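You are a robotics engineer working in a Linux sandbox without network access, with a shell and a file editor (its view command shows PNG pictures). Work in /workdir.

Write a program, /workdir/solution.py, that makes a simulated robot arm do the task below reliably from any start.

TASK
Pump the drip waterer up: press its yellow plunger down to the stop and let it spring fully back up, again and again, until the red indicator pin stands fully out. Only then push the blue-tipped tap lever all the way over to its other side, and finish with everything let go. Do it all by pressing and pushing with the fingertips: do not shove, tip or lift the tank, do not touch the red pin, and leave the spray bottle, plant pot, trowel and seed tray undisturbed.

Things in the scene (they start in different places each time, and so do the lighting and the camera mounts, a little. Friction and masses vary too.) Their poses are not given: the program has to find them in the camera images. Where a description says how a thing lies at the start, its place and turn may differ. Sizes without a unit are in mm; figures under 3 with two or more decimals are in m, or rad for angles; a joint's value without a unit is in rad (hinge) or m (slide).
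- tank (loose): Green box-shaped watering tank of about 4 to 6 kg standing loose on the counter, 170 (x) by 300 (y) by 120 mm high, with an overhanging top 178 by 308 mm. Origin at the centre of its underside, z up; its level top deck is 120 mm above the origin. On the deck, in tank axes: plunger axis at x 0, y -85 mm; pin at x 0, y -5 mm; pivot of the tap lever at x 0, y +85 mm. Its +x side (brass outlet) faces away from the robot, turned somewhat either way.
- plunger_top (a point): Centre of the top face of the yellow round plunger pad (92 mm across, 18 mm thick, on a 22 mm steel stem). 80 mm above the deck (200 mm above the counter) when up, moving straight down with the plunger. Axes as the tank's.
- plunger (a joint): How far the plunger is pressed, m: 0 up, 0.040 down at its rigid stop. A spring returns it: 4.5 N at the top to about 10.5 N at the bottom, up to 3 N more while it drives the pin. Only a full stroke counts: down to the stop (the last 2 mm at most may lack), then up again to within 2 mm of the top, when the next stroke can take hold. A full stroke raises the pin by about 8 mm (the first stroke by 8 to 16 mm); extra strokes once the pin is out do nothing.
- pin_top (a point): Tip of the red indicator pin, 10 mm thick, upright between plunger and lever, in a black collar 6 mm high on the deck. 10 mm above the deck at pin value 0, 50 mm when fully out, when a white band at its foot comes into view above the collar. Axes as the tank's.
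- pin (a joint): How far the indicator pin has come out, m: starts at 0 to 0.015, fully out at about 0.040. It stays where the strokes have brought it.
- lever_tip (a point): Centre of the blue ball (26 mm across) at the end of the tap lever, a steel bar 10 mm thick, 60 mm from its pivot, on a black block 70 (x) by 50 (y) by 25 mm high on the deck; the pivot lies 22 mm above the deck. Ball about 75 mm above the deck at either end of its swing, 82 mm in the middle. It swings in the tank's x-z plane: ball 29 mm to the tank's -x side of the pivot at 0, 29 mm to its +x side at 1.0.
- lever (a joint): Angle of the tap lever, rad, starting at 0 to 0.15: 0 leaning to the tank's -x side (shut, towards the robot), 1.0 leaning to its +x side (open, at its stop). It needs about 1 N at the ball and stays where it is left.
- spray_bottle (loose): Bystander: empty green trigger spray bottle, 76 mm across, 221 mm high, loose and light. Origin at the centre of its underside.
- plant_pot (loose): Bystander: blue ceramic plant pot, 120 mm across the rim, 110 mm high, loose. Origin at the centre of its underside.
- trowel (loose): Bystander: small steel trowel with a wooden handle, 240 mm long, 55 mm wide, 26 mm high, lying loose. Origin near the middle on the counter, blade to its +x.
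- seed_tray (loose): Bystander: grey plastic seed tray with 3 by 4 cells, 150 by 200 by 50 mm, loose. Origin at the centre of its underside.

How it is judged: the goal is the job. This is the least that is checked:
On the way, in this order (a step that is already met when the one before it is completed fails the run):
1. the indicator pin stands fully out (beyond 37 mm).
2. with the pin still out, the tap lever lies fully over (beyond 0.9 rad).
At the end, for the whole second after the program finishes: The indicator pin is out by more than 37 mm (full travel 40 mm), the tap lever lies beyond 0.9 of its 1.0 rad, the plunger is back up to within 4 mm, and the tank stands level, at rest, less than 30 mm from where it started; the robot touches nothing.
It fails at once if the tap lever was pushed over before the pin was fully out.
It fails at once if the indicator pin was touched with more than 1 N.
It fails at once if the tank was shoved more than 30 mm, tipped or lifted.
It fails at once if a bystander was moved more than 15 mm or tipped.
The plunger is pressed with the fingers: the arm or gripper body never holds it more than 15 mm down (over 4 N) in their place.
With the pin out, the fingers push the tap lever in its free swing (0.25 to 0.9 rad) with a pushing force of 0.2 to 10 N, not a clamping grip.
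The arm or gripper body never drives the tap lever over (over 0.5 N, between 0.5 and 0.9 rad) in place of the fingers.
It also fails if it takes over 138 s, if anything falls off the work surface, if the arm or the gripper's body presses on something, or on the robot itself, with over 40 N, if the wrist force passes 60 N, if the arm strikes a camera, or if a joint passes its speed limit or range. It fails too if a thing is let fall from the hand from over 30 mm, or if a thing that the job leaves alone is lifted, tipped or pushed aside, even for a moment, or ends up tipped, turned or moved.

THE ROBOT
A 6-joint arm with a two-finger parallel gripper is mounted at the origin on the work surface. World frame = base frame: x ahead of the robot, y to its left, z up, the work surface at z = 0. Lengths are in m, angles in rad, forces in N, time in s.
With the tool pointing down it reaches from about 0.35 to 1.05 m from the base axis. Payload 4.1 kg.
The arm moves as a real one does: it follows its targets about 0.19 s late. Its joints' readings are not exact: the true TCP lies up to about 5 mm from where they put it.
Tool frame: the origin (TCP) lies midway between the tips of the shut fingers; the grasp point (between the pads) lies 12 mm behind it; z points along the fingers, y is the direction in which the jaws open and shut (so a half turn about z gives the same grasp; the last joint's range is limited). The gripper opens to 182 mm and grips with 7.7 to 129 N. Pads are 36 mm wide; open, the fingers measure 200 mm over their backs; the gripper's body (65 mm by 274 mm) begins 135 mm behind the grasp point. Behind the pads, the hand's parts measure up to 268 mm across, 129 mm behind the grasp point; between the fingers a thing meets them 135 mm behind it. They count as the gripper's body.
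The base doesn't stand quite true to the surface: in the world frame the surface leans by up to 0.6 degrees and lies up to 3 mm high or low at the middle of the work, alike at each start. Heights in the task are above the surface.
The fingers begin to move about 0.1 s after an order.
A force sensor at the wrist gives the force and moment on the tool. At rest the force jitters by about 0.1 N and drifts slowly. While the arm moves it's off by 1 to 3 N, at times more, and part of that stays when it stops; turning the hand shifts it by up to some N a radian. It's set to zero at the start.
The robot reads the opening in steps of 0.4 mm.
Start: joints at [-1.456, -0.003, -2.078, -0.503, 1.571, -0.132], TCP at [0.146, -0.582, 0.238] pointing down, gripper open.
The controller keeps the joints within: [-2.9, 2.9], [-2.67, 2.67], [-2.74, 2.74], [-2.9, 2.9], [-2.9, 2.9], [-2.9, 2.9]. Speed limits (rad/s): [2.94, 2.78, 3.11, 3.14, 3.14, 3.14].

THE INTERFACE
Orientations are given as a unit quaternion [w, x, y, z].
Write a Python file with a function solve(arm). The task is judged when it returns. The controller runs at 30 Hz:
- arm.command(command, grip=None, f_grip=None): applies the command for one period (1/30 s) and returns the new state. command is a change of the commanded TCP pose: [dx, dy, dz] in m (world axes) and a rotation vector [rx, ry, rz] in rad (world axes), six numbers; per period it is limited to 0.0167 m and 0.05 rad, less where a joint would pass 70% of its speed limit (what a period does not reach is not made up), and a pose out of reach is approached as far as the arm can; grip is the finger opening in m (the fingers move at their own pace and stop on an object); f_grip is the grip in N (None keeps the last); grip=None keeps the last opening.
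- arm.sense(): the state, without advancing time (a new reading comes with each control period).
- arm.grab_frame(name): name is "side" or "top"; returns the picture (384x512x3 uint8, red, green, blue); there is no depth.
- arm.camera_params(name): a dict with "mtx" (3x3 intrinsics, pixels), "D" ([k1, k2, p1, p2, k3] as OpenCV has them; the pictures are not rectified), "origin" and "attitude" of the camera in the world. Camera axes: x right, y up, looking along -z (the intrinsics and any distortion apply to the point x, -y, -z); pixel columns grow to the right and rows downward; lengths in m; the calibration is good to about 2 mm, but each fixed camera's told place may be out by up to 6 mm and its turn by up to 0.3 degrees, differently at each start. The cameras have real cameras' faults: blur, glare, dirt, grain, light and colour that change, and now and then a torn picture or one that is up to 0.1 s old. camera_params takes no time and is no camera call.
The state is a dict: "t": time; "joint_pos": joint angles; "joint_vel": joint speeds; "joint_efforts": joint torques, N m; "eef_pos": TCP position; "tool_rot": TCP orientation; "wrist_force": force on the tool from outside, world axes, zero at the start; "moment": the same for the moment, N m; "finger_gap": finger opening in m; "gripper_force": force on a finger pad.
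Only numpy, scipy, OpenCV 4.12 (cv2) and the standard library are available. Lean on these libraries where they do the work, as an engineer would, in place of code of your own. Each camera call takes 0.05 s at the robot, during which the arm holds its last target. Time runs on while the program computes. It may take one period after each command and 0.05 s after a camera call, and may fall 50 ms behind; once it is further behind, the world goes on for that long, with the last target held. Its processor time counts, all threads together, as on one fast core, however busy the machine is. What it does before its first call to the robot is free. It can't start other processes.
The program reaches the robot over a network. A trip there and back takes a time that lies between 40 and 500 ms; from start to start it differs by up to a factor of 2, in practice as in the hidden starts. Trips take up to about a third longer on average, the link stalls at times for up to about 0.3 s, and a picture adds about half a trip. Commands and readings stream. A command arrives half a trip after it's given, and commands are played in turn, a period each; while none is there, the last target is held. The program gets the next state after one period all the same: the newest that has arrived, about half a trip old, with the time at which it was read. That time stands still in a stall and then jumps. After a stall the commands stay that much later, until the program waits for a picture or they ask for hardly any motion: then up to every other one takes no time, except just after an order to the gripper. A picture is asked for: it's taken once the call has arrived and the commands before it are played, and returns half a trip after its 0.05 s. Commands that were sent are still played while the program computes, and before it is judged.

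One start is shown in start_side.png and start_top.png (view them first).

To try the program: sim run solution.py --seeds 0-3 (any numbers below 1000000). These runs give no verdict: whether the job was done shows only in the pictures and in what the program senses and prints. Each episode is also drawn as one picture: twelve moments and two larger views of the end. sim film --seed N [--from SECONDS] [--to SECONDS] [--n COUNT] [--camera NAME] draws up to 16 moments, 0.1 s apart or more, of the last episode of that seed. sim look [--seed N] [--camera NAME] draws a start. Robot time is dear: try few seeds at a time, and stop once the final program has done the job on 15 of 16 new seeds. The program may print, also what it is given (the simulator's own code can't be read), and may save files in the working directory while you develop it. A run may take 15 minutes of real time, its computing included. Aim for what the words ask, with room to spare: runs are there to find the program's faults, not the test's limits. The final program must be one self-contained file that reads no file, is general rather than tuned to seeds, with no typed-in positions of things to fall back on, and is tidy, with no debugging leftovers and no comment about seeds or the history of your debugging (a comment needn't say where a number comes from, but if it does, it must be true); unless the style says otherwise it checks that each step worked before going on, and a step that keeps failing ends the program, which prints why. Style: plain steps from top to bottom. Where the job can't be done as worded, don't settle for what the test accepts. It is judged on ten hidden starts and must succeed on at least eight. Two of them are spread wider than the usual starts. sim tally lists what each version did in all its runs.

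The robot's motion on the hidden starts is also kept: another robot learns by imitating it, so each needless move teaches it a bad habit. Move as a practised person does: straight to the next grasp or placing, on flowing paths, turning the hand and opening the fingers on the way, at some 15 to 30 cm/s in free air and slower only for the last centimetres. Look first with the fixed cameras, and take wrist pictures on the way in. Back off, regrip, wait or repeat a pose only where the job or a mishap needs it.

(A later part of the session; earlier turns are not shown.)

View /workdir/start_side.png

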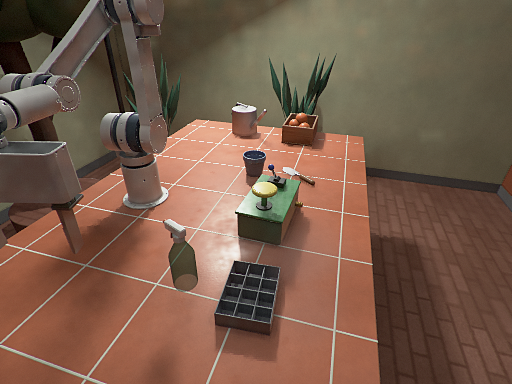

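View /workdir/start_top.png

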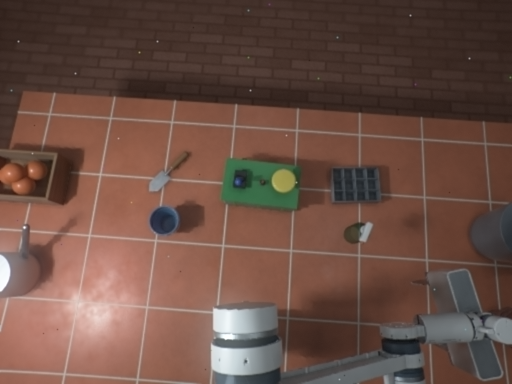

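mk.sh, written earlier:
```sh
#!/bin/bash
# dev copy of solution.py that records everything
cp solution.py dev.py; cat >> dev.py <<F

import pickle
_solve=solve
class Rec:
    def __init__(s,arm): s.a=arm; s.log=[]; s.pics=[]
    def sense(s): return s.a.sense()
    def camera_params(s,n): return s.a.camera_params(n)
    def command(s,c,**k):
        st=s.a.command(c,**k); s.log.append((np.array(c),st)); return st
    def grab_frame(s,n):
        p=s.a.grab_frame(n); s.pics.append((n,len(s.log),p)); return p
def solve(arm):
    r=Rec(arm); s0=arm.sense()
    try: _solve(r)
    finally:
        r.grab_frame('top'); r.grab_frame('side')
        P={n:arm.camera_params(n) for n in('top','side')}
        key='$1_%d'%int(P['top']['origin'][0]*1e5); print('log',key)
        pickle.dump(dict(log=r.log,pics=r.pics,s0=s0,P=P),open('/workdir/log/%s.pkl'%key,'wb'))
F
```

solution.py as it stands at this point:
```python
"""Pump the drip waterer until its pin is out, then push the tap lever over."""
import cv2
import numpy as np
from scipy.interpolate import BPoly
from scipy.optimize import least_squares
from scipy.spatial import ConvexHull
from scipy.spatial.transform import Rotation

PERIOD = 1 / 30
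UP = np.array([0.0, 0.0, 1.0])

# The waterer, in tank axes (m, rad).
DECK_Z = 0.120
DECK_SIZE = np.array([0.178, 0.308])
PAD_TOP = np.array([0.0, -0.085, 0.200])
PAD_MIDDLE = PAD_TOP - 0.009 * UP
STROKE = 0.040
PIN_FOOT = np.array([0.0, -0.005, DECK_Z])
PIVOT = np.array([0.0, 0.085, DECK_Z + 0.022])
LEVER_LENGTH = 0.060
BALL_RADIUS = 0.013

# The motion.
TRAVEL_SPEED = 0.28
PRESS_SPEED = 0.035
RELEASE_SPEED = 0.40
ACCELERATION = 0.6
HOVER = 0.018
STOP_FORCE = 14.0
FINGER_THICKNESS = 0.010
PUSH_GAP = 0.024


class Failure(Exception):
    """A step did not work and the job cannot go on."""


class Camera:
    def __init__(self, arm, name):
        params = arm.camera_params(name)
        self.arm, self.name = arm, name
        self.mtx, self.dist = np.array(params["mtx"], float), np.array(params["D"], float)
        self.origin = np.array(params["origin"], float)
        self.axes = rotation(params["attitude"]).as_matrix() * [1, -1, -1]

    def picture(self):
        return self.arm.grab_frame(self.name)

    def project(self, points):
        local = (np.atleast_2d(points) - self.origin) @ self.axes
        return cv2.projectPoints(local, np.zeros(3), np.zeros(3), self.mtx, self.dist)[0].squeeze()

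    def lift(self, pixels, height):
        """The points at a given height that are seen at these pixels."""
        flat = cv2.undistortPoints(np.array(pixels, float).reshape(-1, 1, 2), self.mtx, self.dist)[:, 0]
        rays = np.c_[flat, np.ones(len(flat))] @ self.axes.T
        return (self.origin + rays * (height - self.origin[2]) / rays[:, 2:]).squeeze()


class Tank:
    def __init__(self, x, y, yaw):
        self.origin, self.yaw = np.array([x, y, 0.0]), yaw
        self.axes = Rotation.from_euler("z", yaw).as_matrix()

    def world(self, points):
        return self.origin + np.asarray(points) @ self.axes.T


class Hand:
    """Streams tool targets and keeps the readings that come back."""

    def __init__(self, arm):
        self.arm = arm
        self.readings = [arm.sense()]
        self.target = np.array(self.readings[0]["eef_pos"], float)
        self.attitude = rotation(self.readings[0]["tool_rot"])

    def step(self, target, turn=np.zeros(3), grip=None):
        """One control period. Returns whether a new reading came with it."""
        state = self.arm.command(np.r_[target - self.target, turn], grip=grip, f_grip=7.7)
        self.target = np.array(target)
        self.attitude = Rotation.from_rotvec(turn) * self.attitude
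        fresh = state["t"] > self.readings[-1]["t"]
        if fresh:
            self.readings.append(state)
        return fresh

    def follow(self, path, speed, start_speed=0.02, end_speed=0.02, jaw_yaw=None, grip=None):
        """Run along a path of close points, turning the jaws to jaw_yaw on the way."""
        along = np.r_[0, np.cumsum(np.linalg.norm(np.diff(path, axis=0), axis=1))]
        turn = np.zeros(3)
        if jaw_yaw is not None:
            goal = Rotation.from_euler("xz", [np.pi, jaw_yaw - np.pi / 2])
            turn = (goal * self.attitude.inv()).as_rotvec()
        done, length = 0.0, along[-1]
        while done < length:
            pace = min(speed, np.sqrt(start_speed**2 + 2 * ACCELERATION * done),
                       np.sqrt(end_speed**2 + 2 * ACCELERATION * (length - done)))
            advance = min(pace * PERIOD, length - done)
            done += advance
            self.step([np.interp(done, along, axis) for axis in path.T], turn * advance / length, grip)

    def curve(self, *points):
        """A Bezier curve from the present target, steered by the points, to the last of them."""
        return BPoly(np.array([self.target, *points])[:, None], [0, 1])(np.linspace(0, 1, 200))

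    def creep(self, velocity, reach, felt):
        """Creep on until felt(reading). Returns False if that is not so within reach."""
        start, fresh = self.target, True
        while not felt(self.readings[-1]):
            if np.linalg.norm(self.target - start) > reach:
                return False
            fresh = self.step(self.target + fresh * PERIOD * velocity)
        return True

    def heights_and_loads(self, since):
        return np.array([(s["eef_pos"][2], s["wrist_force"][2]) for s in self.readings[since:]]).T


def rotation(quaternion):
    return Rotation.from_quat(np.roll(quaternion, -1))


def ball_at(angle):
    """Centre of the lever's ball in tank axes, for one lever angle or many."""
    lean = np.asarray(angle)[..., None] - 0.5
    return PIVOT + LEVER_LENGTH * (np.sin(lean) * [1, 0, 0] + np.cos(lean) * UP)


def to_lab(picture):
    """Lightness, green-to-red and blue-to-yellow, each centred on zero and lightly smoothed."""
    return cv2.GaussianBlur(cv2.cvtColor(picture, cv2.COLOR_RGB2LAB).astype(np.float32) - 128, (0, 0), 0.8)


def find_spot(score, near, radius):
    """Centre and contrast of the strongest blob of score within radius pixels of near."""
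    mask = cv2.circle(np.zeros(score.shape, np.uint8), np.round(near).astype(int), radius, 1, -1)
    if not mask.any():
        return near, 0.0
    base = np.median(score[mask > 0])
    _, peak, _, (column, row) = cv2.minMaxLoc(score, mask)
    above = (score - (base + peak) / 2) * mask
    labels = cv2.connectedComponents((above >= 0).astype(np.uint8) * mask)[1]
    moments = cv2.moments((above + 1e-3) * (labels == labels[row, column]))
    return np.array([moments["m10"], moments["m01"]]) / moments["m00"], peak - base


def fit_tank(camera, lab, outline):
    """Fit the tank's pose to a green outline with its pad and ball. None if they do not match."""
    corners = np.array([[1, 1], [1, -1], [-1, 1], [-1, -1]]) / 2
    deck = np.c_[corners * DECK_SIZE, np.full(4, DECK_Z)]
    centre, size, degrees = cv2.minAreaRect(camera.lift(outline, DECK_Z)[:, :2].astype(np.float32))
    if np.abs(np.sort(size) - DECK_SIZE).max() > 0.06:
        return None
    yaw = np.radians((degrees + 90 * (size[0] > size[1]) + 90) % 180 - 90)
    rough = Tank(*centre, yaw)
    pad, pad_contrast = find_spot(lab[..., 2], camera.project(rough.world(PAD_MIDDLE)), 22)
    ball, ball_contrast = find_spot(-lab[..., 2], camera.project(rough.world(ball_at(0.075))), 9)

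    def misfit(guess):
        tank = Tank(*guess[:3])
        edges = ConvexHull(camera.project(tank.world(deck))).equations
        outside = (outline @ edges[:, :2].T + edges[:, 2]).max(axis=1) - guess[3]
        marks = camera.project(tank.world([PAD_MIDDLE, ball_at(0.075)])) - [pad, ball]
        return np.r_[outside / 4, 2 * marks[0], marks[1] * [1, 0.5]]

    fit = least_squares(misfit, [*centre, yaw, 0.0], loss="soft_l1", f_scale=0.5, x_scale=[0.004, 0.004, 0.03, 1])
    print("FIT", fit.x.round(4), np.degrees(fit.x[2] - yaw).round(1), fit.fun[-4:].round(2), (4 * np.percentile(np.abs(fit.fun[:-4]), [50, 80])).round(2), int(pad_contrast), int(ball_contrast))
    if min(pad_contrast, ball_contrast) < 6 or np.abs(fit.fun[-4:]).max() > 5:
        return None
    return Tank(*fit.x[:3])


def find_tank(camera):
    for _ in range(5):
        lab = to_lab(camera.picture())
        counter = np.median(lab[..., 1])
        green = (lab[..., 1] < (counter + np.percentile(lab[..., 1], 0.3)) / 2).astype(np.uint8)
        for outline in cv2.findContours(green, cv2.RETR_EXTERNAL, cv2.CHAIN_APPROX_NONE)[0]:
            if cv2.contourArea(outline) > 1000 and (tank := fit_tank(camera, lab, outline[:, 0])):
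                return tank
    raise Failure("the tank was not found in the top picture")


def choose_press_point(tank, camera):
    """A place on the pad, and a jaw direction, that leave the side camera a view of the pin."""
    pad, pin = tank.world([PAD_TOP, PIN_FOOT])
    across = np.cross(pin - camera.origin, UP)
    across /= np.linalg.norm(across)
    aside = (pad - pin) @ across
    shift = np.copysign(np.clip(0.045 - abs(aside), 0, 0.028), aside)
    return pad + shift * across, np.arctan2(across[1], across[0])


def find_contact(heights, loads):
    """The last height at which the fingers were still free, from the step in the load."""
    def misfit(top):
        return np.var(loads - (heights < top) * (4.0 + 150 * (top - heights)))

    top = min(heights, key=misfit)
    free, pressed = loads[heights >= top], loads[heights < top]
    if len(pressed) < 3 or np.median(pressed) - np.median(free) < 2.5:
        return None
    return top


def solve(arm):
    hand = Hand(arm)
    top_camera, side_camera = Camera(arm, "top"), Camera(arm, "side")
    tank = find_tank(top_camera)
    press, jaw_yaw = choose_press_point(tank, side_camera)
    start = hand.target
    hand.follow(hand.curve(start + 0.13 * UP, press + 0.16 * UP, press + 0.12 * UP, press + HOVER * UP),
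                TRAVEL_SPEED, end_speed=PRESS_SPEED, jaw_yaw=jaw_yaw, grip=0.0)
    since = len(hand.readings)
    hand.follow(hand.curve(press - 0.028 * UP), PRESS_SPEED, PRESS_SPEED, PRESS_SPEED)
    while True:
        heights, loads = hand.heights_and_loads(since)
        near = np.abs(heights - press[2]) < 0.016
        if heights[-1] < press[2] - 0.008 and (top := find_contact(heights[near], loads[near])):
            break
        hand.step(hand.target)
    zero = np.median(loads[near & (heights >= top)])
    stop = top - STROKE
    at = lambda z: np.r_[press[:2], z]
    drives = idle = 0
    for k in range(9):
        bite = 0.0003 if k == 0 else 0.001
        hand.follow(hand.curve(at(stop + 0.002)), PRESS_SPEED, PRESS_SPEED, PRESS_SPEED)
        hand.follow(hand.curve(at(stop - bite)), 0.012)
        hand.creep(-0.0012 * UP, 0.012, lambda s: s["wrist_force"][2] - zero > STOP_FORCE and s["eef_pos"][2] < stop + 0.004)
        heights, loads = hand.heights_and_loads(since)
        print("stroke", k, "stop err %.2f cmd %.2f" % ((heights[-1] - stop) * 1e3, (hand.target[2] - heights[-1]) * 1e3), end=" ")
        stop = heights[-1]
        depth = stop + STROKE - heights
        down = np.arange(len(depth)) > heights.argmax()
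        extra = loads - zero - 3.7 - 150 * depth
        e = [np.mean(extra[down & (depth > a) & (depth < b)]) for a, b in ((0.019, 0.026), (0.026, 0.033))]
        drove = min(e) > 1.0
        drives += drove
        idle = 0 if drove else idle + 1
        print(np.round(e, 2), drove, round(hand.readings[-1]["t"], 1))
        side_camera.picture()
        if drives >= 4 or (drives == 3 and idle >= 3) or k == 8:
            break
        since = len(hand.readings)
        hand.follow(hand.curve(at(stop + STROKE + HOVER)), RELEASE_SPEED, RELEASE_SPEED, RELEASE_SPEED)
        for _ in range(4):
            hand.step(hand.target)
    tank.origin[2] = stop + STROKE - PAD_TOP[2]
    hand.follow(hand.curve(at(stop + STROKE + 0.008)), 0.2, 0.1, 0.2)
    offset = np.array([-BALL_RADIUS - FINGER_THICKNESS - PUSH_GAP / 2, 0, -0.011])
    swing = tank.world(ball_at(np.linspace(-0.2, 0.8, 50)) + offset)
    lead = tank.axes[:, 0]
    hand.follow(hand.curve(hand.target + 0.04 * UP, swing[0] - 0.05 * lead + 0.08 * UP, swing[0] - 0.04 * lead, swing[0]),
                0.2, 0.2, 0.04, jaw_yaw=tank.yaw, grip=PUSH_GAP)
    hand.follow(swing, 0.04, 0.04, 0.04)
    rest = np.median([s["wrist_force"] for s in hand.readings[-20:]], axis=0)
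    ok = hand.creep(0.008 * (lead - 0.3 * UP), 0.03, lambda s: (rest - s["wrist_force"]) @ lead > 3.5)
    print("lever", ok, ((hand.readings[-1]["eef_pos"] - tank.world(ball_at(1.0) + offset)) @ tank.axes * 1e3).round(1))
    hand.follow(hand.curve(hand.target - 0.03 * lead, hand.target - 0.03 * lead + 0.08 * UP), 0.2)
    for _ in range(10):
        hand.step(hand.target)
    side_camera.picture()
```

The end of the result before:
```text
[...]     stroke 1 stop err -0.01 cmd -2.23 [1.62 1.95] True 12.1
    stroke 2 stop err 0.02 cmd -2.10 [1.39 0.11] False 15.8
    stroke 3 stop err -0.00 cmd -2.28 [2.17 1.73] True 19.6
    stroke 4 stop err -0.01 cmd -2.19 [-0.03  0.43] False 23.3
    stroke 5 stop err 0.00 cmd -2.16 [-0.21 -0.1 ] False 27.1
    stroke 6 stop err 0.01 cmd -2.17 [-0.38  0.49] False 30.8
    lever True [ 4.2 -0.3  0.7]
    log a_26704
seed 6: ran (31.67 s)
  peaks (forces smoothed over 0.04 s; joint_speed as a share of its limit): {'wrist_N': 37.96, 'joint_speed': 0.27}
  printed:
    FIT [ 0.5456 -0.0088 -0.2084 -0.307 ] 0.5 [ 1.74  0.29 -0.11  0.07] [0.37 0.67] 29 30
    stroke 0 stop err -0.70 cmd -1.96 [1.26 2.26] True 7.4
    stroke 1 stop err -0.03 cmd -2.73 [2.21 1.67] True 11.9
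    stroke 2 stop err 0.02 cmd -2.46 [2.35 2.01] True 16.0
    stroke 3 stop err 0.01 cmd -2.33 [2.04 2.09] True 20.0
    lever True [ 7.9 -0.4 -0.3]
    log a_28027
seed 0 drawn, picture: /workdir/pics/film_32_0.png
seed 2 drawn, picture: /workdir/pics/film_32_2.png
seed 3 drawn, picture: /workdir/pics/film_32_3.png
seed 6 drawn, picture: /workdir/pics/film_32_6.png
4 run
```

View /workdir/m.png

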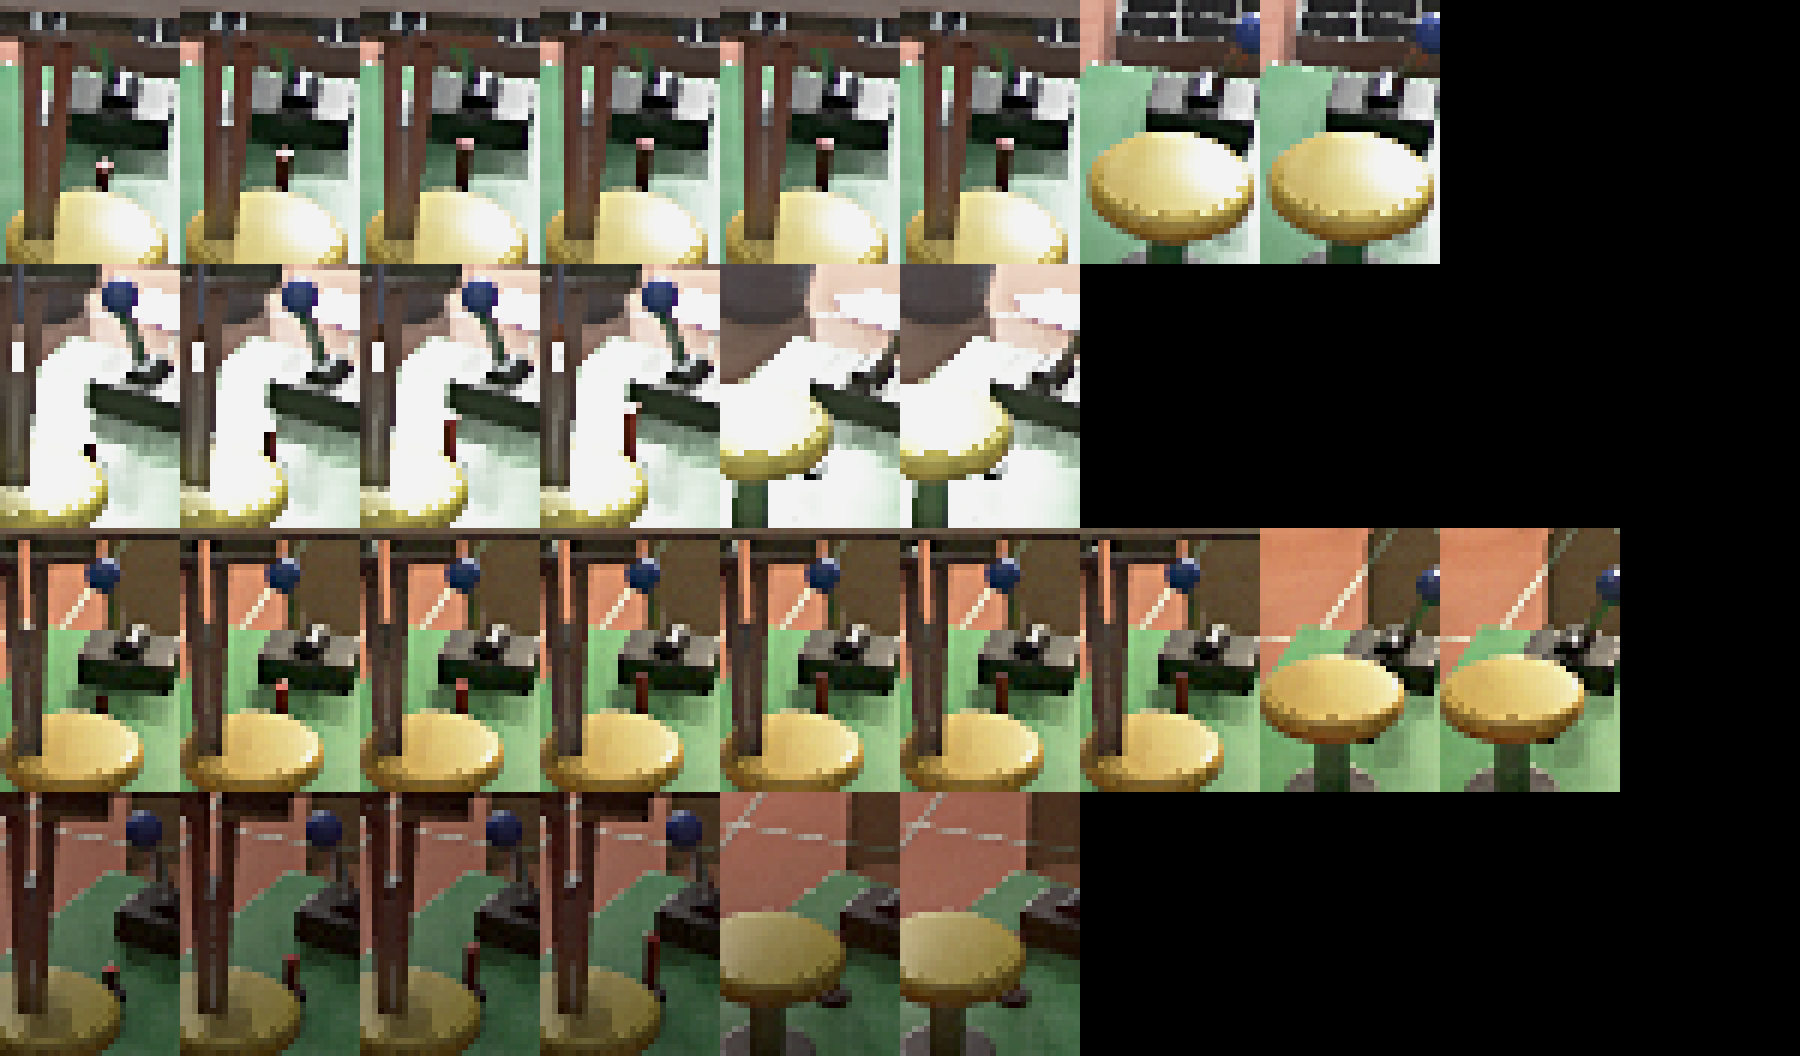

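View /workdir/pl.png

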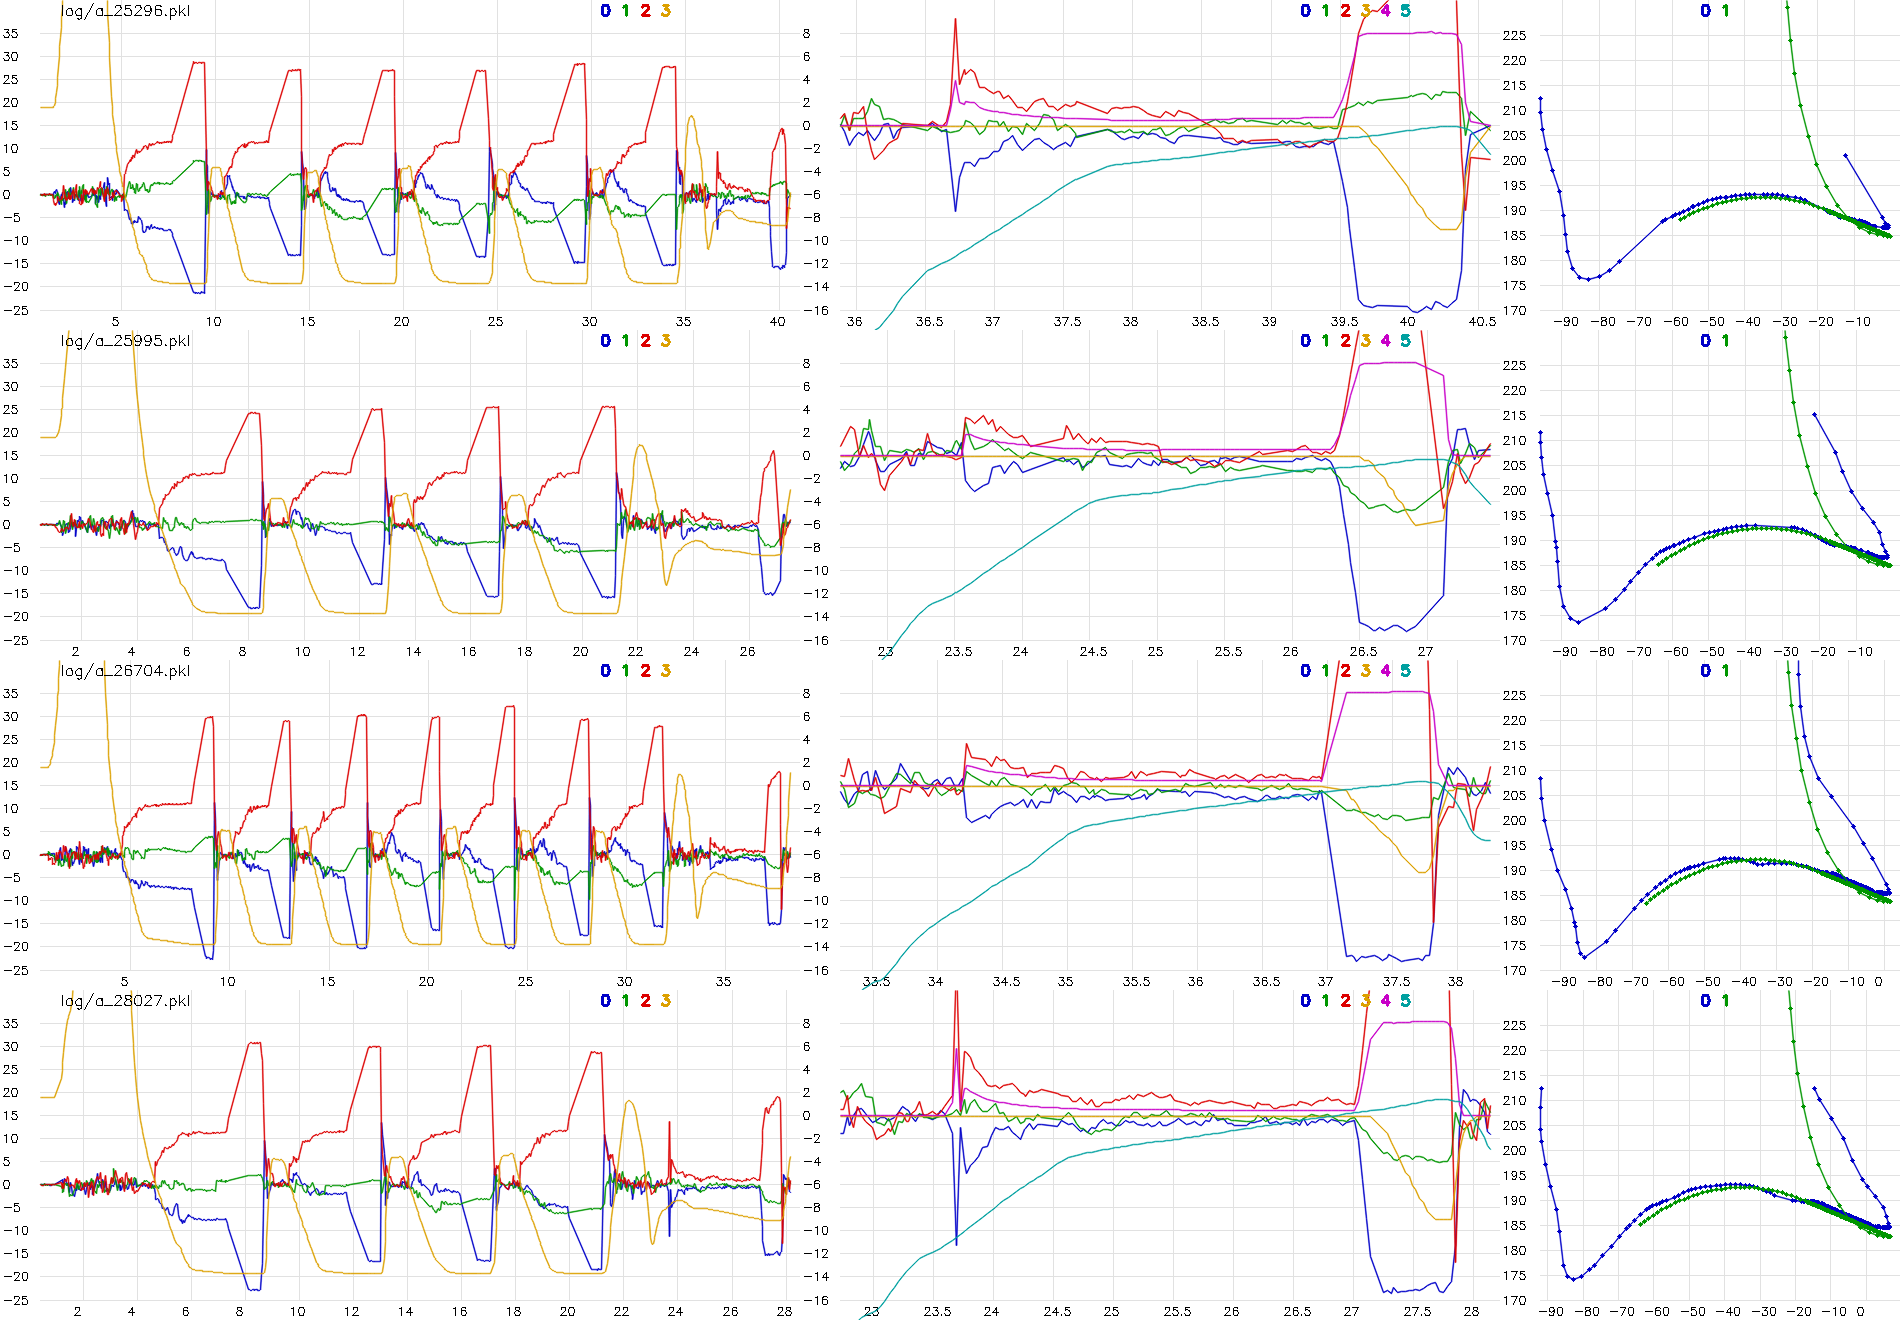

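```bash
cd /workdir; python3 - <<'E'
s=open('solution.py').read()
s=s.replace("0.0003 if k == 0 else 0.001","0.0008 if k == 0 else 0.0017")
s=s.replace("""        hand.creep(-0.0012""","""        while hand.readings[-1]["eef_pos"][2] > stop + 0.002 or hand.readings[-1]["t"] < began + 0.5 and k:
            hand.step(hand.target)
        hand.creep(-0.0012""").replace("        bite =","        began = hand.readings[-1]['t']\n        bite =")
s=s.replace("idle >= 3)","idle >= 2)")
s=s.replace("""0, -0.011])
    swing = tank.world(ball_at(np.linspace(-0.2, 0.8, 50)) + offset)""","""0, -0.022])
    angles = np.linspace(-0.15, 0.8, 50)
    swing = tank.world(ball_at(angles) + offset + np.outer(0.016 * angles, UP))""")
s=s.replace("swing[0] - 0.05 * lead + 0.08 * UP, swing[0] - 0.04 * lead, swing[0]","swing[0] - 0.03 * lead + 0.10 * UP, swing[0] - 0.035 * lead + 0.005 * UP, swing[0]")
s=s.replace("lambda s: (rest - s[\"wrist_force\"]) @ lead > 3.5","lambda s: s['gripper_force'] > 2.0 and (s['eef_pos'] - swing[-1]) @ lead > -0.015")
open('solution.py','w').write(s)
E
./mk.sh b; sim run dev.py --seeds 7-14 | grep -v -e FIT -e printed -e drawn; python3 an.py b_
```

View /workdir/m.png

View /workdir/pl.png

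```text
seed 7: ran (41.02 s)
  peaks (forces smoothed over 0.04 s; joint_speed as a share of its limit): {'wrist_N': 29.36, 'joint_speed': 0.25}
    stroke 0 stop err -1.22 cmd -2.14 [2.01 2.35] True 9.2
    stroke 1 stop err 0.01 cmd -2.59 [1.76 2.16] True 14.0
    stroke 2 stop err -0.01 cmd -2.81 [2.19 2.42] True 18.7
    stroke 3 stop err -0.00 cmd -2.98 [0.14 0.08] False 23.6
    stroke 4 stop err -0.00 cmd -2.94 [2.45 1.92] True 28.4
    lever True [ 6.5 -0.2 12.9]
    log b_24067
seed 8: ran (35.86 s)
  peaks (forces smoothed over 0.04 s; joint_speed as a share of its limit): {'wrist_N': 33.3, 'joint_speed': 0.25}
    stroke 0 stop err -0.90 cmd -2.14 [1.93 1.99] True 9.1
    stroke 1 stop err -0.01 cmd -2.01 [2.4  2.13] True 13.3
    stroke 2 stop err 0.02 cmd -2.76 [2.05 2.32] True 18.1
    stroke 3 stop err 0.00 cmd -2.82 [2.03 1.93] True 23.0
    lever True [ 7.1 -0.4 12.7]
    log b_27296
seed 9: ran (33.93 s)
  peaks (forces smoothed over 0.04 s; joint_speed as a share of its limit): {'wrist_N': 31.83, 'joint_speed': 0.24}
    stroke 0 stop err -0.37 cmd -1.83 [1.86 1.65] True 7.3
    stroke 1 stop err -0.01 cmd -2.49 [1.49 1.74] True 11.3
    stroke 2 stop err 0.00 cmd -2.94 [1.89 1.62] True 15.6
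    stroke 3 stop err -0.00 cmd -2.66 [ 0.1  -0.29] False 19.8
    stroke 4 stop err -0.00 cmd -2.54 [-0.19 -0.33] False 23.8
    lever True [-1.6  0.9 14.7]
    log b_25294
seed 10: ran (41.26 s)
  peaks (forces smoothed over 0.04 s; joint_speed as a share of its limit): {'wrist_N': 37.17, 'joint_speed': 0.23}
    stroke 0 stop err -0.41 cmd -2.31 [1.71 1.61] True 8.0
    stroke 1 stop err -0.01 cmd -3.09 [2.38 2.01] True 13.2
    stroke 2 stop err 0.01 cmd -3.15 [1.94 2.3 ] True 18.2
    stroke 3 stop err 0.00 cmd -2.98 [-0.55 -0.62] False 23.1
    stroke 4 stop err -0.01 cmd -2.89 [-0.22 -0.09] False 28.1
    lever True [ 8.3 -0.5 12.5]
    log b_27947
seed 11: ran (36.2 s)
  peaks (forces smoothed over 0.04 s; joint_speed as a share of its limit): {'wrist_N': 33.32, 'joint_speed': 0.31}
    stroke 0 stop err -4.05 cmd -1.71 [1.7 2. ] True 10.8
    stroke 1 stop err 0.00 cmd -2.86 [2.02 1.93] True 15.4
    stroke 2 stop err -0.01 cmd -2.69 [1.56 1.8 ] True 19.7
    stroke 3 stop err 0.00 cmd -2.58 [1.71 1.68] True 23.8
    lever True [12.3 -0.4 11.2]
    log b_24956
seed 12: ran (31.3 s)
  peaks (forces smoothed over 0.04 s; joint_speed as a share of its limit): {'wrist_N': 34.63, 'joint_speed': 0.27}
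    stroke 0 stop err -1.21 cmd -2.03 [2.21 1.99] True 8.0
    stroke 1 stop err -0.02 cmd -1.96 [2.31 2.64] True 11.6
    stroke 2 stop err -0.03 cmd -1.87 [2.17 2.65] True 15.4
    stroke 3 stop err 0.04 cmd -2.46 [2.42 2.46] True 19.5
    lever True [ 6.7 -0.2 12.7]
    log b_26099
seed 13: ran (37.06 s)
  peaks (forces smoothed over 0.04 s; joint_speed as a share of its limit): {'wrist_N': 32.14, 'joint_speed': 0.24}
    stroke 0 stop err -1.19 cmd -1.81 [1.99 2.39] True 8.1
    stroke 1 stop err -0.02 cmd -2.56 [2.04 0.73] False 12.2
    stroke 2 stop err -0.01 cmd -2.01 [1.87 2.2 ] True 15.7
    stroke 3 stop err 0.01 cmd -2.55 [1.67 1.83] True 19.8
    stroke 4 stop err -0.00 cmd -1.90 [-0.21  0.19] False 23.4
    stroke 5 stop err 0.01 cmd -2.39 [-0.39  0.43] False 27.4
    lever True [-3.5 -0.8 15.1]
    log b_27764
seed 14: ran (32.93 s)
  peaks (forces smoothed over 0.04 s; joint_speed as a share of its limit): {'wrist_N': 31.32, 'joint_speed': 0.26}
    stroke 0 stop err -0.59 cmd -1.61 [1.8 2.1] True 6.8
    stroke 1 stop err -0.01 cmd -2.45 [1.99 1.94] True 10.5
    stroke 2 stop err 0.00 cmd -2.42 [2.04 2.04] True 14.2
    stroke 3 stop err -0.01 cmd -2.33 [0.58 0.19] False 18.1
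    stroke 4 stop err 0.01 cmd -2.87 [2.05 1.78] True 22.4
    lever True [ 5.  -0.5 13.2]
    log b_27369
8 run
```

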